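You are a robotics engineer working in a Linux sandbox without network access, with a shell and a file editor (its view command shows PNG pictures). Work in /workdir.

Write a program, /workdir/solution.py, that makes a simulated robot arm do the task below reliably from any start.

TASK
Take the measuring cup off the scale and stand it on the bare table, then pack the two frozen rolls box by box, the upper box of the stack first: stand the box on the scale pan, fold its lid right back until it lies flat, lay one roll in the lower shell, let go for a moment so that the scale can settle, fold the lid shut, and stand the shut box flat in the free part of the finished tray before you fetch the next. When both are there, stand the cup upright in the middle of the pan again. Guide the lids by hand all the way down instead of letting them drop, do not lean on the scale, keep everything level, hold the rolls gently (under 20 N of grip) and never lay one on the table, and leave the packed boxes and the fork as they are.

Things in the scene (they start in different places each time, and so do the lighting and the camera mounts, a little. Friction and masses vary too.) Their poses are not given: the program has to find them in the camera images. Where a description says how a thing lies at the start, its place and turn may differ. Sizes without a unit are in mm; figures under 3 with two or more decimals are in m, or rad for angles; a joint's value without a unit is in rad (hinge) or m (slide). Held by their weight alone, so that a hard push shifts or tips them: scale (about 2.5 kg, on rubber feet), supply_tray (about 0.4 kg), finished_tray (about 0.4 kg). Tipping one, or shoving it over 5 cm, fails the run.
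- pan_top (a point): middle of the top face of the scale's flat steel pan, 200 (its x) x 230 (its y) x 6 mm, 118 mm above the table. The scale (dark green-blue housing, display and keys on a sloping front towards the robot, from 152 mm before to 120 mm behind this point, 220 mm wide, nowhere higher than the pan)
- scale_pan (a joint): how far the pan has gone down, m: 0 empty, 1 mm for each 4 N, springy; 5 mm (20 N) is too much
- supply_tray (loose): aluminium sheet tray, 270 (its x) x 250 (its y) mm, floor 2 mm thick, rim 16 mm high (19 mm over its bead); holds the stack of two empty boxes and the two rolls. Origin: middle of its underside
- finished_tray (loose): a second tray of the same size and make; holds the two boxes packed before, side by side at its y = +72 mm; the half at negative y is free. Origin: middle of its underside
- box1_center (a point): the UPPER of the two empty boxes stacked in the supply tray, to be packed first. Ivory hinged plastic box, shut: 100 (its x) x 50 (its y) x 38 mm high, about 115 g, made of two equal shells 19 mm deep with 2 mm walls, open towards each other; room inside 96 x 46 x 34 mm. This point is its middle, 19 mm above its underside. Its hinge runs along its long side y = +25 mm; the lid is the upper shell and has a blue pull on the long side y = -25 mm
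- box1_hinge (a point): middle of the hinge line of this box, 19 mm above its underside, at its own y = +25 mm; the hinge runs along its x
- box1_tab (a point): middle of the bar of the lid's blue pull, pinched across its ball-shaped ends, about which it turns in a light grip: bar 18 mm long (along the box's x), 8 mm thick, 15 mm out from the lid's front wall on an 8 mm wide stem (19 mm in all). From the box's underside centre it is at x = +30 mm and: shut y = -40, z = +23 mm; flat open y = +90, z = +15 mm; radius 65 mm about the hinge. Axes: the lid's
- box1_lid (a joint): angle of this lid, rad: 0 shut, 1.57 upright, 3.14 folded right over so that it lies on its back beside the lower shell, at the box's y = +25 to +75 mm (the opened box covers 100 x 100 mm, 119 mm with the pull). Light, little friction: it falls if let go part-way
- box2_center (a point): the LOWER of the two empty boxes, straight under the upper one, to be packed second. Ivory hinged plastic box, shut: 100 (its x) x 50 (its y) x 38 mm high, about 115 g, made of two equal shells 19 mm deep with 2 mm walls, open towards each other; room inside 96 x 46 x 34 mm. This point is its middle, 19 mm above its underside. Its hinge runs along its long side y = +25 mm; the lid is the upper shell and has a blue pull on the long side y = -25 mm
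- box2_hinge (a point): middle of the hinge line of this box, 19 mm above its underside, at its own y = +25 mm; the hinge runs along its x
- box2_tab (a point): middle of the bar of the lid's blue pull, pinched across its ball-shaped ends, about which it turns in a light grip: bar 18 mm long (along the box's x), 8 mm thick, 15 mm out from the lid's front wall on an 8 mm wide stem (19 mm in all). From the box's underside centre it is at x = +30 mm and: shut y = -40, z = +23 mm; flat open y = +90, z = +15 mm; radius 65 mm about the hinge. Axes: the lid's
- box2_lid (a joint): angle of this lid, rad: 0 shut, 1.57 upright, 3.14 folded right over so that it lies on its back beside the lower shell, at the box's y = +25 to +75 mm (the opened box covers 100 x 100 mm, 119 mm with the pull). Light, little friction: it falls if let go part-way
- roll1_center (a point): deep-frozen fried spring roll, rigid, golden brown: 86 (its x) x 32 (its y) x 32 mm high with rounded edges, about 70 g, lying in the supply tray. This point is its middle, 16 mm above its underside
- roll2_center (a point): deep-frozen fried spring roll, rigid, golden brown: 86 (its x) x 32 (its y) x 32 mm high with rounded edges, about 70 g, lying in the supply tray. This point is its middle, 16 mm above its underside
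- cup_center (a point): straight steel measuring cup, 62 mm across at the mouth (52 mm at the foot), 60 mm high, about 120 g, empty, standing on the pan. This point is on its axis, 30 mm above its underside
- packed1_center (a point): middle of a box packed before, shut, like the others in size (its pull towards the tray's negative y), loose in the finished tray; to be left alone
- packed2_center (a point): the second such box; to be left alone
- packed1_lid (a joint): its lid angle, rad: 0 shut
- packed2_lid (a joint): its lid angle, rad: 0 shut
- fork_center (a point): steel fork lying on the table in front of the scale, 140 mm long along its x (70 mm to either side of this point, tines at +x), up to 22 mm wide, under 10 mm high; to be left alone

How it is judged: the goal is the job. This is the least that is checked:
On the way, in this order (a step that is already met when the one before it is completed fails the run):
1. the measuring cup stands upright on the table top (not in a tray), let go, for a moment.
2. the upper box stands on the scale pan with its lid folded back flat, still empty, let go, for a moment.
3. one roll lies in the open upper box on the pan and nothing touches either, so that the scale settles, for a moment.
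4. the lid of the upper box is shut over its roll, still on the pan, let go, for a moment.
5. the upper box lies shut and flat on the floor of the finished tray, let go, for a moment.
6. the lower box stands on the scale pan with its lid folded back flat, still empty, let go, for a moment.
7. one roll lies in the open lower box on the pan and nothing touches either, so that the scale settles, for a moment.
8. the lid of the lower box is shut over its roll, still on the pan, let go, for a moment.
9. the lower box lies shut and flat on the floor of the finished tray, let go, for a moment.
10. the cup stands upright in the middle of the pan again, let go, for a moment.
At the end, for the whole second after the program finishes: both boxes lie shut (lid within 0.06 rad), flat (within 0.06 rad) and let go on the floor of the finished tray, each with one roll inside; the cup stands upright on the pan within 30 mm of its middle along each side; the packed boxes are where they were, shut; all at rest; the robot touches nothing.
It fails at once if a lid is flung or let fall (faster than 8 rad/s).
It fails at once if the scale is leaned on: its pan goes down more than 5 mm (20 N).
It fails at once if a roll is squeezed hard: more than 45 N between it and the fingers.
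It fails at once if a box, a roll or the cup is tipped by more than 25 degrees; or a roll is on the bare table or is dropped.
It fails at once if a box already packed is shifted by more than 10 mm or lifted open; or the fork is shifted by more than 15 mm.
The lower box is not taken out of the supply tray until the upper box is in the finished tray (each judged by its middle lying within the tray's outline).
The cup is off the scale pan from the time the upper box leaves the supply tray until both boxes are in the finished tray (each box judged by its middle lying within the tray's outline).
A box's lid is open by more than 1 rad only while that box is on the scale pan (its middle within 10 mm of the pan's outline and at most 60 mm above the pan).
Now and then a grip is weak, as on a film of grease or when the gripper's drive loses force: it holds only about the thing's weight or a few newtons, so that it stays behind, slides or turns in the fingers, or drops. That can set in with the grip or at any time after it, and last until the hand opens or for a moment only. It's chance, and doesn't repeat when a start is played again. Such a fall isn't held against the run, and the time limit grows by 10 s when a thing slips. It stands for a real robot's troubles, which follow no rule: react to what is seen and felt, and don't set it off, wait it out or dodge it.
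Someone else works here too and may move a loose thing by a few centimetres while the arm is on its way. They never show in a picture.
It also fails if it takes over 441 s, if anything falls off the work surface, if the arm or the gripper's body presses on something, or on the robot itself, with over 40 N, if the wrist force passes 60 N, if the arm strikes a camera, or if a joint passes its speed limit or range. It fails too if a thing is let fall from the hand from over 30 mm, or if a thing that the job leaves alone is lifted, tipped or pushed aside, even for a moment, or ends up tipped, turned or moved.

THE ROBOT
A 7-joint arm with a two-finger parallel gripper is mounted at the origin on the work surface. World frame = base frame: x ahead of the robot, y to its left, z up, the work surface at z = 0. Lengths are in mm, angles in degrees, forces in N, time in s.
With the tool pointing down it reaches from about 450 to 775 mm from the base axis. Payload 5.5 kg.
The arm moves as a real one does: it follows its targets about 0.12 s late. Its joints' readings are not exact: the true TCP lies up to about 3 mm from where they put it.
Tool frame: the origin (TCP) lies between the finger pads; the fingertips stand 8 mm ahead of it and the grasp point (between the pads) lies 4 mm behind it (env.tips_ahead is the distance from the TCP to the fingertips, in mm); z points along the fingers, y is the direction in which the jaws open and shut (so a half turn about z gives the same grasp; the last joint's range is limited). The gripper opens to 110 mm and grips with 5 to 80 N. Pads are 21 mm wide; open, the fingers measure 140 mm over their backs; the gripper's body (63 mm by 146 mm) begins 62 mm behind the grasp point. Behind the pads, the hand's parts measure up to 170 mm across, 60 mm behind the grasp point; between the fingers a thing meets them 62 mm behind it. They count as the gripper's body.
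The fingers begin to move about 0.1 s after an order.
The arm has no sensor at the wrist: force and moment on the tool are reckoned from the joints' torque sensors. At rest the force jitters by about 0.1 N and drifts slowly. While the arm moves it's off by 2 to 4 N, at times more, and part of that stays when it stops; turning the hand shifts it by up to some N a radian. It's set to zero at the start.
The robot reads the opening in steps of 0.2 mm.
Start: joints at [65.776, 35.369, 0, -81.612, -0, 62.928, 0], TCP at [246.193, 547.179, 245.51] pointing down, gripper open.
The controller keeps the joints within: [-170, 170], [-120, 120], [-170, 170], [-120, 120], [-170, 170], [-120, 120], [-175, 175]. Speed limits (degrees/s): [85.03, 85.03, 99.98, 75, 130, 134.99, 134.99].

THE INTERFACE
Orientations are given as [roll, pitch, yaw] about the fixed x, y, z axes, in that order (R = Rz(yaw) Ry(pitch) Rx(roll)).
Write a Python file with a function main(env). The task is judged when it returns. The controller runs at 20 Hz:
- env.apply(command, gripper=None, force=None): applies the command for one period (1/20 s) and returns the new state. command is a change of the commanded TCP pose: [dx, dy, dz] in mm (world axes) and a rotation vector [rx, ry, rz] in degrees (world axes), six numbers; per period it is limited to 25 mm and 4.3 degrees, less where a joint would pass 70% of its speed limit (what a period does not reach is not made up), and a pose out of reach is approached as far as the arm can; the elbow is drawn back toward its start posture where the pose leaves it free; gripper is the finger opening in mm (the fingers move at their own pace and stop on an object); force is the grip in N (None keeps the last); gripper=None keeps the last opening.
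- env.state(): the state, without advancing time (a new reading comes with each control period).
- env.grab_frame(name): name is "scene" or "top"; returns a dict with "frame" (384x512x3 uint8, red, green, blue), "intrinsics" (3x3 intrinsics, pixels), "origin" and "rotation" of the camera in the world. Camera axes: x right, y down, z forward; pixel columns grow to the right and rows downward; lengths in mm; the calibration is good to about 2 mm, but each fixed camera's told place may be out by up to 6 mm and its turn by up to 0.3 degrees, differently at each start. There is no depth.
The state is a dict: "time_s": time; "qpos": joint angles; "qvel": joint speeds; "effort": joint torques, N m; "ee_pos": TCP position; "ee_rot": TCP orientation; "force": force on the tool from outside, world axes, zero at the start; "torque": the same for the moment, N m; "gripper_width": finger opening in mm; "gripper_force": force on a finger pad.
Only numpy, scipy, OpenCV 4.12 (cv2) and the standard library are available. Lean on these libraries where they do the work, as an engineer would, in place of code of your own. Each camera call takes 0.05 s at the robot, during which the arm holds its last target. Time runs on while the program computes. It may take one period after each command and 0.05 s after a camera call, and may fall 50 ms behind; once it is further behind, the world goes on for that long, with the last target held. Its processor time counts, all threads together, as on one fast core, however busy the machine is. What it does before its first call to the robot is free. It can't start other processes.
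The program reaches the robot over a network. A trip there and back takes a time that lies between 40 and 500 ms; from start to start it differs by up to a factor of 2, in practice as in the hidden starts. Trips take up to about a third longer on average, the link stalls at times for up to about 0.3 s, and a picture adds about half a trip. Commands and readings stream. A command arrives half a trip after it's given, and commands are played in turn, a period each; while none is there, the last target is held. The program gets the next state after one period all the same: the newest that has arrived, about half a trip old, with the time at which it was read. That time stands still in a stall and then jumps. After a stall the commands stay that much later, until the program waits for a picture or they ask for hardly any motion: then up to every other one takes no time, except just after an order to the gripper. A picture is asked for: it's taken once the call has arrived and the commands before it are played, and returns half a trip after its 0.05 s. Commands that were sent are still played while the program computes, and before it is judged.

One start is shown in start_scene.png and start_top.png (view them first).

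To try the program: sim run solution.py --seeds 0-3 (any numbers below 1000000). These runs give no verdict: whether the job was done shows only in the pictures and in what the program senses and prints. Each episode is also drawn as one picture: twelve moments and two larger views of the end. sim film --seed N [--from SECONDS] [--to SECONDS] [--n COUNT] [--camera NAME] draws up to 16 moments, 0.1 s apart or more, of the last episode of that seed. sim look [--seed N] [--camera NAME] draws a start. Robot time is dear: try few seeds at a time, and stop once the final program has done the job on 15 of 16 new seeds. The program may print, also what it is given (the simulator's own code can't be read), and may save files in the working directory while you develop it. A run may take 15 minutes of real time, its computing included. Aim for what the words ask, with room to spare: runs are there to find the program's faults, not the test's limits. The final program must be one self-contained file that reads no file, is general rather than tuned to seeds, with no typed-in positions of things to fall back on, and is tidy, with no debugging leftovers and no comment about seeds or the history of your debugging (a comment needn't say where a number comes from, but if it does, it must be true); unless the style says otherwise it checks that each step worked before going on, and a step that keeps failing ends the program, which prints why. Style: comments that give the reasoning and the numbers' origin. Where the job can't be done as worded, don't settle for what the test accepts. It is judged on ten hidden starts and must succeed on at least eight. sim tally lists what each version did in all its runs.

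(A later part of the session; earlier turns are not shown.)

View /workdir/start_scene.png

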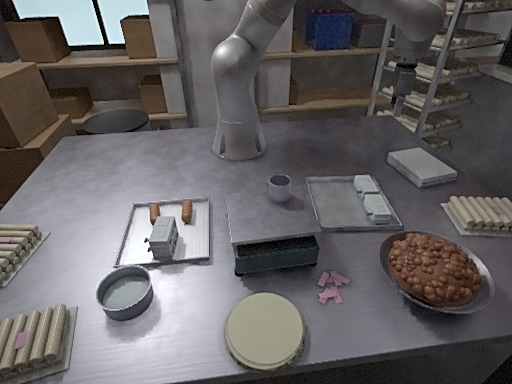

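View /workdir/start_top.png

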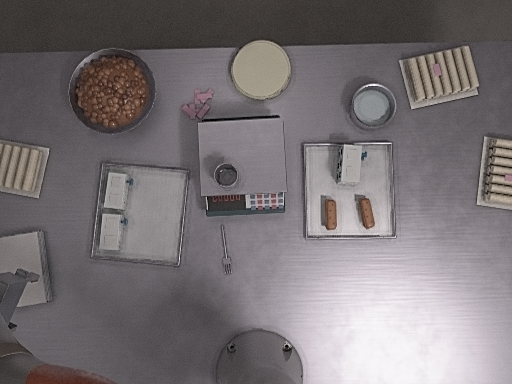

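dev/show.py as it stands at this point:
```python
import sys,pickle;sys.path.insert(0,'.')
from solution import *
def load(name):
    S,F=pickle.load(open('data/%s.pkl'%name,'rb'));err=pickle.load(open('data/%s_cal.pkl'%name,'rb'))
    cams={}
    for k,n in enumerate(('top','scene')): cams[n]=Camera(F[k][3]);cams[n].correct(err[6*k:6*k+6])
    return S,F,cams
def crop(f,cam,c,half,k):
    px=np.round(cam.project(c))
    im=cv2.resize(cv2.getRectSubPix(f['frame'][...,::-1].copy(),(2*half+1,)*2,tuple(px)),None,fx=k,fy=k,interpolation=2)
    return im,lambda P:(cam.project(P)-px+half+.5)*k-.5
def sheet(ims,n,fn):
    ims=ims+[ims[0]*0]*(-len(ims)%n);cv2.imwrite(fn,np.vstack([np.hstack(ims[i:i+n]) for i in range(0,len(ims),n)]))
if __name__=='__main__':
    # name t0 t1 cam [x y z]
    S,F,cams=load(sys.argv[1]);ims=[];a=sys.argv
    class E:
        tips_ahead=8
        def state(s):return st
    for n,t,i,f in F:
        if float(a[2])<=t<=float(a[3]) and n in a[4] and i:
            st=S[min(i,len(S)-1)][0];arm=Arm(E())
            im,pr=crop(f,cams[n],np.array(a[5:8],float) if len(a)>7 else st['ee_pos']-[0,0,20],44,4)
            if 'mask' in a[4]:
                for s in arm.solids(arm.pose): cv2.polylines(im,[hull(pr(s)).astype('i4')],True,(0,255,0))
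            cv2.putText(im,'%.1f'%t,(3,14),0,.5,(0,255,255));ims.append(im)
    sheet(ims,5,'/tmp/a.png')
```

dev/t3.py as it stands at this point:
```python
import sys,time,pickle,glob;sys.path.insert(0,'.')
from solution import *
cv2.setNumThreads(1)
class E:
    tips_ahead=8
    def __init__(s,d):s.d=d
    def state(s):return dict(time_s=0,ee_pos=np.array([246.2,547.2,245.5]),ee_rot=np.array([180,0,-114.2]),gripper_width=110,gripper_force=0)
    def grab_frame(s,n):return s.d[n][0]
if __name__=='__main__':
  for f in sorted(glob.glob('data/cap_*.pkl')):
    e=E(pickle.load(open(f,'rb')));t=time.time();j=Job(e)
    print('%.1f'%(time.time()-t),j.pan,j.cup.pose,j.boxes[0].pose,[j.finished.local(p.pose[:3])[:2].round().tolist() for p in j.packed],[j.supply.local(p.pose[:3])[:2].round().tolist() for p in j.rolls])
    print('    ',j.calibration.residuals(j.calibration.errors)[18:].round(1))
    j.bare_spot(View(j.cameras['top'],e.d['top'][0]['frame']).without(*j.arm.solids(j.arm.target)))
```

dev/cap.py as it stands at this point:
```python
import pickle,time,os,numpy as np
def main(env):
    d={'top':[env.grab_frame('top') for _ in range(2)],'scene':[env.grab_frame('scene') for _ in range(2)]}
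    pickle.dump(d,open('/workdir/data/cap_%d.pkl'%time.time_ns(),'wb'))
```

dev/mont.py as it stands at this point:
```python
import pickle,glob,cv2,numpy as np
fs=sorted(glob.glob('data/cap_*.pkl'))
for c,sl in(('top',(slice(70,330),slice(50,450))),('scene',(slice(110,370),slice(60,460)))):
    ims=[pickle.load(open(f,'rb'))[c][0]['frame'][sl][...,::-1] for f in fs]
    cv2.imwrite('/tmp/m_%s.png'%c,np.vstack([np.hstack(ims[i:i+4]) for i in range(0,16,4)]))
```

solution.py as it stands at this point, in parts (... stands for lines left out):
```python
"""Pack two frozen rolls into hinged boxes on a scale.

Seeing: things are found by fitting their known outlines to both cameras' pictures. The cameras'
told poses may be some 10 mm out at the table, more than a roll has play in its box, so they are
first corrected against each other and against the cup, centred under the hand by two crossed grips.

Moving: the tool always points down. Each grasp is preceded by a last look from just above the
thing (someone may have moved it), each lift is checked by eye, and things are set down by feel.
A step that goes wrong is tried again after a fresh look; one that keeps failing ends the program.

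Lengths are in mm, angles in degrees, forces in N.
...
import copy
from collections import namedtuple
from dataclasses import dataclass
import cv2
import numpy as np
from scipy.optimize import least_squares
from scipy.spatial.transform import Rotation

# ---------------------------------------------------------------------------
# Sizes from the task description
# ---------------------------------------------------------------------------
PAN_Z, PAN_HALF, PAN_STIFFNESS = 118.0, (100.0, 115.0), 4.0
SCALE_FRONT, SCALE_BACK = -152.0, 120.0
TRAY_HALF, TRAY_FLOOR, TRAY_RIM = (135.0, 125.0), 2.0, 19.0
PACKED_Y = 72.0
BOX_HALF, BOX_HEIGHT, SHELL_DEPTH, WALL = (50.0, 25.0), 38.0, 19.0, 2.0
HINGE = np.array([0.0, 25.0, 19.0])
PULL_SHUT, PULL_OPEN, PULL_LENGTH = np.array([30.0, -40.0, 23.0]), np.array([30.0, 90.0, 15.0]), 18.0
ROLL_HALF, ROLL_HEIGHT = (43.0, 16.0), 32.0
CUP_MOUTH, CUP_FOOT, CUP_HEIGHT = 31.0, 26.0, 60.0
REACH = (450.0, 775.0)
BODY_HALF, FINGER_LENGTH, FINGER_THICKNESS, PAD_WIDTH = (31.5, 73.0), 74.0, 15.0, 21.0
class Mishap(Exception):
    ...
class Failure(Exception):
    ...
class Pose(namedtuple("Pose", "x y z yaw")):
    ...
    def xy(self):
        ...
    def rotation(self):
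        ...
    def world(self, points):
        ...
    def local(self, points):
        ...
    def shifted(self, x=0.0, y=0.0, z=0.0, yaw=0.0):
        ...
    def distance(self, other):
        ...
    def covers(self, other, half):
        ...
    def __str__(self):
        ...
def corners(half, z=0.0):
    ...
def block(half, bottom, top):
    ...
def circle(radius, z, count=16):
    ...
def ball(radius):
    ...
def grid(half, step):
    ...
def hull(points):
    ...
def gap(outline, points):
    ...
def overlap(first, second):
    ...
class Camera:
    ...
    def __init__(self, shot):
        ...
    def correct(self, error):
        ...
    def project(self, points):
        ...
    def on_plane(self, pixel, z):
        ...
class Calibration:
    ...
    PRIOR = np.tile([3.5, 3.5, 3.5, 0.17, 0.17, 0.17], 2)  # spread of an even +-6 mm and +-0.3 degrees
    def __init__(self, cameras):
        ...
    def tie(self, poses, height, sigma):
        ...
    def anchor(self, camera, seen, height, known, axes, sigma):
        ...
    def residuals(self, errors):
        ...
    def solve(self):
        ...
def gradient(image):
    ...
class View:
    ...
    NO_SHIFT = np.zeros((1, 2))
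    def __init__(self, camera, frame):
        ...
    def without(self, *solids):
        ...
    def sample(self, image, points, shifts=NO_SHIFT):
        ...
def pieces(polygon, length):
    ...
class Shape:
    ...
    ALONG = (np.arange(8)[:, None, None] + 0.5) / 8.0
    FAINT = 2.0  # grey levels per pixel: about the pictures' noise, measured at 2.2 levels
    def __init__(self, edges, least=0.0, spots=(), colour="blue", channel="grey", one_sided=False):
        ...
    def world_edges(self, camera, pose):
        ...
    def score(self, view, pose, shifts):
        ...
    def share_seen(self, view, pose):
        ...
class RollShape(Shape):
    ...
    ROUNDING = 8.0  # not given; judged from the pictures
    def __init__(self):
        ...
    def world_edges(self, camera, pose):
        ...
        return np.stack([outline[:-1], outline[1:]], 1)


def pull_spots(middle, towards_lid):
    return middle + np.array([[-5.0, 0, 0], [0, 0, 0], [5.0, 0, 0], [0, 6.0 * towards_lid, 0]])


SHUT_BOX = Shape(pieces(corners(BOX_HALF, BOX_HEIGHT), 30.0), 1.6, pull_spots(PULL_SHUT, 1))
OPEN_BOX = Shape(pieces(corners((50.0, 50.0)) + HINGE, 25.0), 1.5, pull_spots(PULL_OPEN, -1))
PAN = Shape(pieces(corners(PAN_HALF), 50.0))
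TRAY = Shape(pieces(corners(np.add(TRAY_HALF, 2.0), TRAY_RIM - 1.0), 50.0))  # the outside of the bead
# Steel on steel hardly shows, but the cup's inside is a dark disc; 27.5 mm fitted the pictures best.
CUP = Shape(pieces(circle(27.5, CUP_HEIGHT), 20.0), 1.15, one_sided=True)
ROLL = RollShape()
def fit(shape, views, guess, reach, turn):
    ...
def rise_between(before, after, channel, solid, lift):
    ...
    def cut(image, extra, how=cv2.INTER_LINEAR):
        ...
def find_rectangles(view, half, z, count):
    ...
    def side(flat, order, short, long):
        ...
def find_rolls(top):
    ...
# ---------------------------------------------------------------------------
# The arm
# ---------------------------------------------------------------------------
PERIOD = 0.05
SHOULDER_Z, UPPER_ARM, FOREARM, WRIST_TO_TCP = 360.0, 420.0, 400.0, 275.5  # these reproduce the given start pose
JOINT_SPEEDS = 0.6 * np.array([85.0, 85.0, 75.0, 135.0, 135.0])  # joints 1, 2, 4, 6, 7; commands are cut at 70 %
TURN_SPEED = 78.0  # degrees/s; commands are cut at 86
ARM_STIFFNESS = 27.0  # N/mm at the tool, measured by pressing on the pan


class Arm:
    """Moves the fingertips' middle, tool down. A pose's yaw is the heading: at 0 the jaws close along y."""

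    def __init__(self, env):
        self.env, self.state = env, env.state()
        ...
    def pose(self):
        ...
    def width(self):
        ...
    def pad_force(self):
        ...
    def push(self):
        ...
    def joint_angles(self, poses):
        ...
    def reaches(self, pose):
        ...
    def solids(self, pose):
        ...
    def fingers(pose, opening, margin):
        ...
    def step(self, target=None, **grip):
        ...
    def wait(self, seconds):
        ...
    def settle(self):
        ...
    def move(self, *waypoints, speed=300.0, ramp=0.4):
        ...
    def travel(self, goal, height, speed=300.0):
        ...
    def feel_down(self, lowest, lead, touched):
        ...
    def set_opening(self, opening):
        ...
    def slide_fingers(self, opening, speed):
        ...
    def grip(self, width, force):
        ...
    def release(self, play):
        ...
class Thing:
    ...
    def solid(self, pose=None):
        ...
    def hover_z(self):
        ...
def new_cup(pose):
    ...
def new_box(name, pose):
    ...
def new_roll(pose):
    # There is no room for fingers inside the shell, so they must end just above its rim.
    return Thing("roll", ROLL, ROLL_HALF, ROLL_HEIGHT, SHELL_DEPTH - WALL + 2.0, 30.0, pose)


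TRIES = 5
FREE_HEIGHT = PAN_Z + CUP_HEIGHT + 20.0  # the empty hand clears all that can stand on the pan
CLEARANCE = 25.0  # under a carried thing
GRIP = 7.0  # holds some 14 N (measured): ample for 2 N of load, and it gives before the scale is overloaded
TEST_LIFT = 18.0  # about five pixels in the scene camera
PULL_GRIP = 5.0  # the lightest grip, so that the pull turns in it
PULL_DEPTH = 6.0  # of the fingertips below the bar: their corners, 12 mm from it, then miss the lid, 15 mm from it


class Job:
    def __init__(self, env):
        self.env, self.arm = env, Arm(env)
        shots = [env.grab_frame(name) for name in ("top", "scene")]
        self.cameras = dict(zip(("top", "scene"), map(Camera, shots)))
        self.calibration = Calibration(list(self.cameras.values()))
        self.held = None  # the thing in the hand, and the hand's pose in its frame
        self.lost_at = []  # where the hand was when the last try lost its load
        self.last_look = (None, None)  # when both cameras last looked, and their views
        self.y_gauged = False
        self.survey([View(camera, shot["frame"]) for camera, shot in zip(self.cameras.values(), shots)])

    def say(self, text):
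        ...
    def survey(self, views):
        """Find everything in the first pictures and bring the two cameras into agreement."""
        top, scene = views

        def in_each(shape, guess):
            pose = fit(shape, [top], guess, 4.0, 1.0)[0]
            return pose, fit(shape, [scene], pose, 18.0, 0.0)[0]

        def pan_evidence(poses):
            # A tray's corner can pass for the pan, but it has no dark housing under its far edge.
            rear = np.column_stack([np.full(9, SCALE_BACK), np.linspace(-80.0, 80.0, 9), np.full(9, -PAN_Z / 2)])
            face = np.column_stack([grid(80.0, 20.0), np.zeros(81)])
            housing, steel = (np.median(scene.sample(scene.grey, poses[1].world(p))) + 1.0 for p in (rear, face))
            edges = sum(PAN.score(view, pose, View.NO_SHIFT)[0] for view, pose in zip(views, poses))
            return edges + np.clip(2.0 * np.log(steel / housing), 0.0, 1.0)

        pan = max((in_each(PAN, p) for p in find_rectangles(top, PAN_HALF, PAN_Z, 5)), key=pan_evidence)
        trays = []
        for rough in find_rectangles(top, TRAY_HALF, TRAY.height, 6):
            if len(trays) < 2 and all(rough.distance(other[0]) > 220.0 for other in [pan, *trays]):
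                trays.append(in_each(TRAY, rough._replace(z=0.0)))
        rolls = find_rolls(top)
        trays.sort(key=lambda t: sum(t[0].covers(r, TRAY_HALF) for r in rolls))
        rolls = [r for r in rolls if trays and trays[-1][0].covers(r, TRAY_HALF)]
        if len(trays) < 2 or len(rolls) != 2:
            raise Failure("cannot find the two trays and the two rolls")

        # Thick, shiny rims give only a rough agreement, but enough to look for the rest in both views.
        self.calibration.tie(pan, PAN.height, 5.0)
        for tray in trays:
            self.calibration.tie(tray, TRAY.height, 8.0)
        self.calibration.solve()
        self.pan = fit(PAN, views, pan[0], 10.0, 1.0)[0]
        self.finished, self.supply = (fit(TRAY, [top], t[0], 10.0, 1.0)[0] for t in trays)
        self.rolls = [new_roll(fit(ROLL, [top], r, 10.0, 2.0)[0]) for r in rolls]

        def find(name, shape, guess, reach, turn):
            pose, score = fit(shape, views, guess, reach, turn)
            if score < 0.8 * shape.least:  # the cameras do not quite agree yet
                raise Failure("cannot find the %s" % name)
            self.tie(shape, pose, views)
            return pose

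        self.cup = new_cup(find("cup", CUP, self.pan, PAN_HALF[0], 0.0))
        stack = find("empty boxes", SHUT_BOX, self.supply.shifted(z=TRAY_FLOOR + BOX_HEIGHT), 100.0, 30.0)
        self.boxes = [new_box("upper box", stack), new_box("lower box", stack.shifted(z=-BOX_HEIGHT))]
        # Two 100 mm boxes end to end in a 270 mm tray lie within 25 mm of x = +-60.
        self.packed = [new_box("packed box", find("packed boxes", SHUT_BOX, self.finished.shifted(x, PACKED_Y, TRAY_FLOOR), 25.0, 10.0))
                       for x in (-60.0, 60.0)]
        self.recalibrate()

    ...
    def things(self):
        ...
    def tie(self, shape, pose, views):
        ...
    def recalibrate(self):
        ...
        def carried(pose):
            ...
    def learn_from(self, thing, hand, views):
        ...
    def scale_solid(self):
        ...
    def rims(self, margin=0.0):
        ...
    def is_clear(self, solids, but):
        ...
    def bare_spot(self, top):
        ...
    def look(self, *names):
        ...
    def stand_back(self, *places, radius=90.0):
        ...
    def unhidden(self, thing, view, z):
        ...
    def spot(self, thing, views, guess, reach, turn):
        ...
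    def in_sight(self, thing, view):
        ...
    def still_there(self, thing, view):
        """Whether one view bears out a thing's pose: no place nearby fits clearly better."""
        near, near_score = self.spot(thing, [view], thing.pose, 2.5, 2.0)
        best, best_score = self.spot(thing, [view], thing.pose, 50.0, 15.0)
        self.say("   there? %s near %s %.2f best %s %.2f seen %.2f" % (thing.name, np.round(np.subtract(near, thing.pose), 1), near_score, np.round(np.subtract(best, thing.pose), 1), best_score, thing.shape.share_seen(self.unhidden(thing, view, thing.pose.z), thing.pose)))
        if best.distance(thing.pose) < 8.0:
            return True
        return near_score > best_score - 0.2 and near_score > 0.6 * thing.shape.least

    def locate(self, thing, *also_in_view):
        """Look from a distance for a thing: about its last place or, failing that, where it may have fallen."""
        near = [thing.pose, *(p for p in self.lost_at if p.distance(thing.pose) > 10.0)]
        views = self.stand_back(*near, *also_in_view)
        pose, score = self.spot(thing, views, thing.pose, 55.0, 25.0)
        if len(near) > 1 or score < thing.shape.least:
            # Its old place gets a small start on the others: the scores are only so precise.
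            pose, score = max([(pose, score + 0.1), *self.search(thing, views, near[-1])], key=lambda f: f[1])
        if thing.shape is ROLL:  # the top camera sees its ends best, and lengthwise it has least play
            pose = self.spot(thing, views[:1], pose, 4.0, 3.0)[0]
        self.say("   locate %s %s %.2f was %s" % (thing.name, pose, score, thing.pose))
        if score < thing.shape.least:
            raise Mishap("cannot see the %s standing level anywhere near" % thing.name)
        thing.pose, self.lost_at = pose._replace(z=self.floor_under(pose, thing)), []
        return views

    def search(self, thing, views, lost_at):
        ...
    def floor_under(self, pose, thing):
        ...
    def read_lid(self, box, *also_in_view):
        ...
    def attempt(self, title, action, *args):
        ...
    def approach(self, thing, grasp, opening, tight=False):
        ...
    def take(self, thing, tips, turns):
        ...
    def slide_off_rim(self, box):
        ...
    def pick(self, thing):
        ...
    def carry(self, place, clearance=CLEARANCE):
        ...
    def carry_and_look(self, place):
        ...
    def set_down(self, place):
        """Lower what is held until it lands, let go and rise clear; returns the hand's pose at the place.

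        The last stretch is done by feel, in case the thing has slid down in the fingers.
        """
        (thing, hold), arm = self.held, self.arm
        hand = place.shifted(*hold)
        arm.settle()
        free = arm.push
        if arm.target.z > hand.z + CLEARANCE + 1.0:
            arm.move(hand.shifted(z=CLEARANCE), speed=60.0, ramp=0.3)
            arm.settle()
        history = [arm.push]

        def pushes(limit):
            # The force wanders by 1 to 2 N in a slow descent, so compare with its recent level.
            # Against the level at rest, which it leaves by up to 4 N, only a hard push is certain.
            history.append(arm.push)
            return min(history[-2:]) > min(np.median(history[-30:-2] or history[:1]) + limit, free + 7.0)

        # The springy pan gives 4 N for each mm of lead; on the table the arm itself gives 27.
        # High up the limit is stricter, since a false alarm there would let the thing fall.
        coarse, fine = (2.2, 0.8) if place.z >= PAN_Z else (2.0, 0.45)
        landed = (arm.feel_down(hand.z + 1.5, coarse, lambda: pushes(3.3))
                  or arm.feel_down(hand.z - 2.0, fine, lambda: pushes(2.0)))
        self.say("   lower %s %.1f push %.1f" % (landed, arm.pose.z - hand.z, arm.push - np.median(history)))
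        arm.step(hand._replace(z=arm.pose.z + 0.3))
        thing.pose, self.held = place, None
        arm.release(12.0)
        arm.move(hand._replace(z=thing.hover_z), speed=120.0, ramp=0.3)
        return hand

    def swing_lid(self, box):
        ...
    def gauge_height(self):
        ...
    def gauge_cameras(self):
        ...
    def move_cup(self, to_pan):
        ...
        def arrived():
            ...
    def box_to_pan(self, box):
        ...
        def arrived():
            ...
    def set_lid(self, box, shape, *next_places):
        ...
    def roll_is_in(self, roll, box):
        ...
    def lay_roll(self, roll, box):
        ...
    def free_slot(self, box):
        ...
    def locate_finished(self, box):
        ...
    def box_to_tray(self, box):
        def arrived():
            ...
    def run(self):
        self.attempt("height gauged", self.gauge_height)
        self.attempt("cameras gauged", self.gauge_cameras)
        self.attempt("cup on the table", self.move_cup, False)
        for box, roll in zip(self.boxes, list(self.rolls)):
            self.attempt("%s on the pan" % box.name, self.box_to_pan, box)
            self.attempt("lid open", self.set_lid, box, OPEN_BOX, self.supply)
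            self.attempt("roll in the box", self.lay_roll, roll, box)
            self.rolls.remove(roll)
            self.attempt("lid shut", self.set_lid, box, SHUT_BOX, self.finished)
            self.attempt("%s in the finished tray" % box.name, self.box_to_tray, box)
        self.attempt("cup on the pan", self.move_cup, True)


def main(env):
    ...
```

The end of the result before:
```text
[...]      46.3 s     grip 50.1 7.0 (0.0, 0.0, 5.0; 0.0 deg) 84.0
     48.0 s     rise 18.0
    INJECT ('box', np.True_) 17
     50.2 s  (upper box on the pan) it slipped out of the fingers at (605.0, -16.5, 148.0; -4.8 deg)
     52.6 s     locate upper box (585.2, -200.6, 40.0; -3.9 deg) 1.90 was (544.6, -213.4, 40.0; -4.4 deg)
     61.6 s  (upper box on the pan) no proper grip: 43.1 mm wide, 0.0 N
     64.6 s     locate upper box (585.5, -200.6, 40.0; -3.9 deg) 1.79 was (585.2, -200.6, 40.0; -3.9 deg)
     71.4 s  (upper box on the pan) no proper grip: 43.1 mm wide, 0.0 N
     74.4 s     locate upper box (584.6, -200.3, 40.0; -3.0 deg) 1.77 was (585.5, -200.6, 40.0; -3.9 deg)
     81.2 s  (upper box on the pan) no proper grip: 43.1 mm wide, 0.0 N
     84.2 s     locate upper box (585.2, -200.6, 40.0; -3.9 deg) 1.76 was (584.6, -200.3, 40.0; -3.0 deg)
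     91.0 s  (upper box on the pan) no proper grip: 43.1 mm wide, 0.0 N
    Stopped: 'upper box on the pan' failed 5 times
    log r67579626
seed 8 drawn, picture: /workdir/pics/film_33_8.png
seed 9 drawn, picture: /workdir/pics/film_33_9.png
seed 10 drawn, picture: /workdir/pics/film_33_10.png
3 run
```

```bash
cd /workdir; python3 - <<'E'
import sys;sys.path.insert(0,'dev')
from show import *
ims=[]
for n,t0,c in(('r81349719',53,(580,240,40)),('r67579626',52.4,(590,-90,40))):
    S,F,cams=load(n)
    for nm,t,i,f in [x for x in F if x[1]>=t0][:2]: ims.append(crop(f,cams[nm],np.array(c,float),70,3)[0])
sheet(ims,4,'/tmp/a.png')
E
```

View /tmp/a.png

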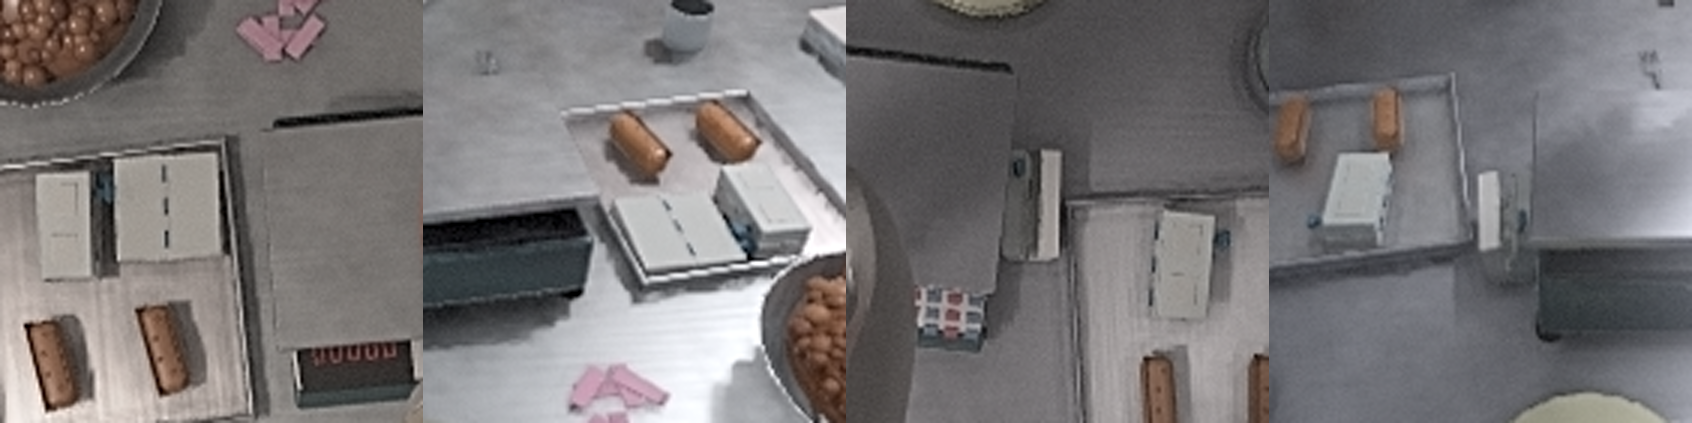

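```bash
cd /workdir; python3 - <<'E'
exec(open('dev/ed.py').read())
import re
rep('''        pose, score = self.spot(thing, views, thing.pose, 55.0, 25.0)
        if len(near)''','''        pose, score = self.spot(thing, views, thing.pose, 55.0, 25.0)
        if thing.shape is SHUT_BOX and TRAY_FLOOR < pose.z < PAN_Z:
            # With the upper box gone, one camera takes the lower one for it; both agree a level down.
            if self.spot(thing, views, thing.pose._replace(z=TRAY_FLOOR), 55.0, 25.0)[1] > score:
                score = 0.0
        if len(near)''')
open('dev/verbose.py','w').write(s)
s=re.sub(r'^ *self\.say\("   .*\n','',s,flags=re.M)
rep('SCALE_FRONT, SCALE_BACK = -152.0, 120.0','SCALE_BACK = 120.0')
rep('ARM_STIFFNESS = 27.0  # N/mm at the tool, measured by pressing on the pan\n','')
rep('''        landed = (arm.feel_down(hand.z + 1.5, coarse, lambda: pushes(3.3))
                  or arm.feel_down(hand.z - 2.0, fine, lambda: pushes(2.0)))
''','''        if not arm.feel_down(hand.z + 1.5, coarse, lambda: pushes(3.3)):
            arm.feel_down(hand.z - 2.0, fine, lambda: pushes(2.0))  # a greasy grip slides and feels nothing
''')
rep('on the table the arm itself gives 27.','on the table the arm gives 27 (measured).')
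rep('''GRIP = 7.0  # holds some 14 N (measured): ample for 2 N of load, and it gives before the scale is overloaded''',
'''GRIP = 7.0  # a grip holds twice its force (measured): ample for 2 N, yet it gives before the scale's 20 N''')
rep('''PULL_DEPTH = 6.0  # of the fingertips below the bar: their corners, 12 mm from it, then miss the lid, 15 mm from it''',
'''PULL_DEPTH = 6.0  # fingertips below the bar: their corners sweep 12 mm about it, and the lid is 15 mm off''')
rep('''        self.packed = [new_box("packed box", find("packed boxes", SHUT_BOX, self.finished.shifted(x, PACKED_Y, TRAY_FLOOR), 25.0, 10.0))
                       for x in (-60.0, 60.0)]''','''        rows = [self.finished.shifted(x, PACKED_Y, TRAY_FLOOR) for x in (-60.0, 60.0)]
        self.packed = [new_box("packed box", find("packed boxes", SHUT_BOX, p, 25.0, 10.0)) for p in rows]''')
rep('''        near, near_score = self.spot(thing, [view], thing.pose, 2.5, 2.0)
        best, best_score = self.spot(thing, [view], thing.pose, 50.0, 15.0)
        if best.distance(thing.pose) < 8.0:
            return True
        return near_score > best_score - 0.2 and near_score > 0.6 * thing.shape.least''','''        best, best_score = self.spot(thing, [view], thing.pose, 50.0, 15.0)
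        if best.distance(thing.pose) < 8.0:  # two pixels' depth in the scene camera
            return True
        score = self.spot(thing, [view], thing.pose, 2.5, 2.0)[1]
        return score > max(best_score - 0.2, 0.6 * thing.shape.least)''')
rep('''first corrected against each other and against the cup, centred under the hand by two crossed grips.''',
'''corrected against each other and against things the jaws have centred (the cup in x, a box in y).''')
rep('''        self.y_gauged = False
''','''        self.y_gauged = False  # whether a box has yet shown the cameras' error in y
        self.cup_spot = None  # chosen once the arm has left its start, where it hides part of the table
''')
rep('''            self.rolls.remove(roll)
''','''            self.rolls.remove(roll)  # from here on it travels with its box
''')
rep('''SHUT_BOX = Shape(''','''# The least scores lie between what the real things and what their surroundings scored in trial pictures.
SHUT_BOX = Shape(''')
save()
E
awk 'length>120{print FILENAME": "FNR": "length}' solution.py; wc -l solution.py
cat > dev/cap.py <<'E'
import pickle,time
def main(env):
    pickle.dump({c:[env.grab_frame(c)] for c in('top','scene')},open('/workdir/data/cap_%d.pkl'%time.time_ns(),'wb'))
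E
sim run dev/cap.py --seeds 100-139 | tail -1
cat > dev/t10.py <<'E'
import sys,glob;sys.path.insert(0,'dev')
from show import *
from t3 import E
np.set_printoptions(precision=0,suppress=True,linewidth=200);ims=[]
for k,f in enumerate(sorted(glob.glob('data/cap_*.pkl'))[16:]):
    e=E(pickle.load(open(f,'rb')))
    try:j=Job(e)
    except Failure as x: print(k,'FAIL',x);continue
    V=[View(j.cameras[n],e.d[n][0]['frame']) for n in('top','scene')]
    R=[j.spot(t,V,t.pose,12,3) for t in(j.cup,j.boxes[0],*j.packed,*j.rolls)]
    d=[p.distance(t.pose) for (p,s),t in zip(R,(j.cup,j.boxes[0],*j.packed,*j.rolls))]
    low=j.spot(j.boxes[0],V,j.boxes[1].pose,55,25)[1]
    spot=j.bare_spot(V[0].without(*j.arm.solids(j.arm.target)))
    a,b=(p.pose for p in j.packed);j.finished=Pose(*(a.xy+b.xy)/2,0,j.finished.yaw).shifted(y=-72);sl=[]
    for bx in j.boxes: bx.pose=j.free_slot(bx);sl.append(j.finished.local(bx.pose[:3])[:2])
    print(k,' '.join('%.1f'%s for p,s in R),'low %.1f'%low,np.array(d),np.array(spot[:2]),*sl,np.hypot(*j.rolls[0].pose.xy).round(),np.hypot(*j.rolls[1].pose.xy).round())
    im=e.d['top'][0]['frame'][...,::-1].copy();c=j.cameras['top']
    for P in (j.pan.world(corners(PAN_HALF)),j.supply.world(corners(TRAY_HALF,18)),j.finished.world(corners(TRAY_HALF,18)),spot.world(circle(31,0))): cv2.polylines(im,[c.project(P).round().astype('i4')],True,(0,255,0))
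    ims.append(cv2.resize(im[70:350,40:470],None,fx=.55,fy=.55,interpolation=cv2.INTER_AREA))
sheet(ims,7,'/tmp/a.png')
E
python3 dev/t10.py
```

View /tmp/a.png

```text
solution.py: 446: 121
solution.py: 530: 124
1180 solution.py
40 run
0 2.2 2.9 3.0 3.0 2.5 2.7 low 2.0 [0. 1. 1. 1. 2. 2.] [148. 457.] [ 62. -45.] [-62. -45.] 522.0 467.0
1 2.3 3.2 3.0 2.9 2.7 2.8 low 2.4 [2. 1. 2. 2. 1. 1.] [ 172. -448.] [ 62. -45.] [-62. -45.] 473.0 557.0
2 2.4 3.4 3.5 3.5 2.9 2.7 low 2.6 [2. 2. 2. 3. 2. 1.] [280. 485.] [ 62. -45.] [-62. -45.] 522.0 475.0
3 2.3 2.8 2.8 2.9 2.8 2.5 low 1.9 [0. 0. 0. 0. 1. 2.] [ 148. -457.] [ 62. -45.] [-62. -45.] 535.0 465.0
4 2.7 3.3 3.5 3.3 2.7 2.8 low 2.3 [1. 2. 2. 2. 4. 1.] [ 218. -428.] [ 62. -45.] [-62. -45.] 521.0 466.0
5 2.5 3.2 3.0 3.0 2.8 2.9 low 2.2 [0. 0. 3. 2. 1. 1.] [186. 485.] [ 62. -45.] [-62. -45.] 439.0 510.0
6 2.3 3.3 3.1 3.2 2.7 3.0 low 2.2 [1. 1. 1. 1. 3. 1.] [ 195. -439.] [ 62. -45.] [-62. -45.] 511.0 575.0
7 2.9 3.0 3.0 2.9 2.7 2.9 low 2.1 [1. 1. 0. 2. 1. 1.] [ 228. -512.] [ 62. -45.] [-62. -45.] 496.0 569.0
8 2.6 3.0 3.3 3.1 2.7 2.7 low 2.0 [2. 2. 2. 3. 3. 1.] [ 218. -428.] [ 62. -45.] [-62. -45.] 518.0 592.0
9 2.5 2.8 2.5 3.1 2.6 2.5 low 1.8 [0. 1. 1. 1. 1. 2.] [148. 457.] [ 62. -45.] [-62. -45.] 466.0 547.0
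10 2.6 2.8 3.3 3.3 2.7 2.8 low 1.9 [1. 0. 0. 1. 4. 2.] [195. 439.] [ 62. -45.] [-62. -45.] 574.0 511.0
11 2.4 3.1 3.2 3.3 2.8 2.7 low 1.9 [2. 3. 2. 2. 2. 2.] [218. 428.] [ 62. -45.] [-62. -45.] 610.0 542.0
12 3.1 2.9 3.2 3.1 2.7 2.7 low 2.0 [1. 1. 2. 1. 3. 1.] [ 201. -523.] [ 62. -45.] [-62. -45.] 582.0 512.0
13 2.6 3.7 3.5 3.2 2.9 2.8 low 2.6 [1. 0. 0. 0. 0. 5.] [240. 416.] [ 62. -45.] [-62. -45.] 545.0 614.0
14 2.5 3.5 3.4 3.3 2.8 2.7 low 2.3 [ 2. 10.  1.  1.  1.  2.] [240. 416.] [ 62. -45.] [-62. -45.] 575.0 652.0
15 2.7 3.1 3.0 3.1 2.8 2.8 low 2.1 [1. 0. 1. 1. 5. 1.] [ 148. -457.] [ 62. -45.] [-62. -45.] 538.0 459.0
16 2.4 2.8 2.2 3.1 2.4 2.4 low 1.9 [0. 1. 0. 1. 1. 0.] [ 173. -533.] [ 62. -45.] [-62. -45.] 532.0 466.0
17 2.3 3.2 2.8 2.8 2.7 2.7 low 2.3 [1. 1. 1. 2. 1. 1.] [ 218. -428.] [ 62. -45.] [-62. -45.] 568.0 497.0
18 2.3 2.9 2.5 3.2 2.5 2.7 low 1.9 [1. 0. 1. 1. 1. 1.] [ 254. -499.] [ 62. -45.] [-62. -45.] 536.0 607.0
19 2.6 3.0 2.6 3.1 2.6 2.5 low 2.0 [1. 0. 0. 1. 1. 3.] [240. 416.] [ 62. -45.] [-62. -45.] 519.0 589.0
20 2.7 3.2 2.7 3.2 2.5 2.7 low 2.3 [1. 0. 1. 0. 2. 0.] [218. 428.] [ 62. -45.] [-62. -45.] 520.0 460.0
21 2.3 3.0 3.0 2.9 2.8 2.8 low 2.2 [1. 1. 1. 1. 0. 3.] [261. 403.] [ 62. -45.] [-62. -45.] 507.0 571.0
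22 2.5 2.9 3.1 2.9 2.8 3.0 low 2.1 [3. 1. 2. 2. 1. 1.] [172. 448.] [ 62. -45.] [-57. -40.] 454.0 530.0
23 2.4 3.4 3.5 3.2 2.9 2.9 low 2.3 [1. 2. 1. 1. 3. 0.] [ 148. -457.] [ 62. -45.] [-62. -45.] 529.0 460.0
24 2.4 2.8 3.0 2.7 2.7 2.6 low 1.9 [1. 0. 1. 2. 1. 1.] [ 260. -450.] [ 62. -45.] [-62. -45.] 495.0 555.0
25 2.3 2.9 3.2 3.1 2.7 2.7 low 1.9 [10.  5.  3.  3.  2.  1.] [218. 428.] [ 62. -45.] [-62. -45.] 596.0 528.0
26 2.5 3.3 3.1 3.2 2.9 2.8 low 2.3 [1. 0. 0. 1. 5. 1.] [261. 403.] [ 62. -45.] [-62. -45.] 587.0 531.0
27 2.3 3.3 3.1 3.0 2.8 2.7 low 2.2 [1. 3. 1. 1. 3. 1.] [240. 416.] [ 62. -45.] [-62. -45.] 547.0 499.0
28 2.3 3.1 2.9 2.9 2.8 2.7 low 2.4 [2. 0. 1. 1. 1. 1.] [240. 416.] [ 62. -45.] [-62. -45.] 568.0 486.0
29 2.8 3.3 3.2 3.4 2.7 2.8 low 2.1 [1. 1. 0. 1. 2. 1.] [148. 457.] [ 62. -45.] [-62. -45.] 572.0 641.0
30 2.7 3.2 3.3 3.4 2.4 2.6 low 2.1 [1. 0. 0. 1. 3. 1.] [212. 475.] [ 62. -45.] [-62. -45.] 564.0 504.0
31 2.4 3.3 3.2 3.1 2.7 2.6 low 2.0 [2. 1. 3. 2. 2. 4.] [ 240. -416.] [ 62. -45.] [-62. -45.] 506.0 574.0
32 2.3 3.4 3.2 3.2 2.7 2.8 low 2.4 [2. 4. 2. 2. 3. 1.] [ 195. -439.] [ 62. -45.] [-62. -45.] 471.0 431.0
33 2.4 3.2 3.0 3.2 2.7 2.7 low 1.9 [0. 1. 0. 1. 1. 3.] [ 283. -436.] [ 62. -45.] [-62. -45.] 512.0 575.0
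34 2.3 2.6 3.1 3.3 2.8 2.8 low 2.0 [1. 2. 2. 1. 1. 2.] [172. 448.] [ 62. -45.] [-62. -45.] 498.0 442.0
35 2.4 2.9 2.7 2.9 2.9 2.3 low 1.9 [1. 3. 1. 1. 1. 0.] [ 240. -416.] [ 62. -45.] [-62. -45.] 534.0 469.0
36 2.4 3.6 3.4 3.3 2.9 3.0 low 2.4 [0. 0. 0. 0. 1. 1.] [260. 450.] [ 62. -45.] [-62. -45.] 574.0 652.0
37 2.7 2.9 3.0 3.2 2.8 2.8 low 1.9 [0. 0. 0. 1. 2. 1.] [ 172. -448.] [ 62. -45.] [-62. -45.] 563.0 504.0
38 2.2 2.5 3.0 2.9 2.7 2.7 low 1.7 [2. 2. 2. 2. 3. 1.] [ 218. -428.] [ 62. -45.] [-62. -45.] 560.0 507.0
39 2.5 3.0 3.1 3.0 2.9 2.9 low 2.0 [1. 1. 1. 1. 6. 1.] [ 218. -428.] [ 62. -45.] [-62. -45.] 573.0 520.0
```

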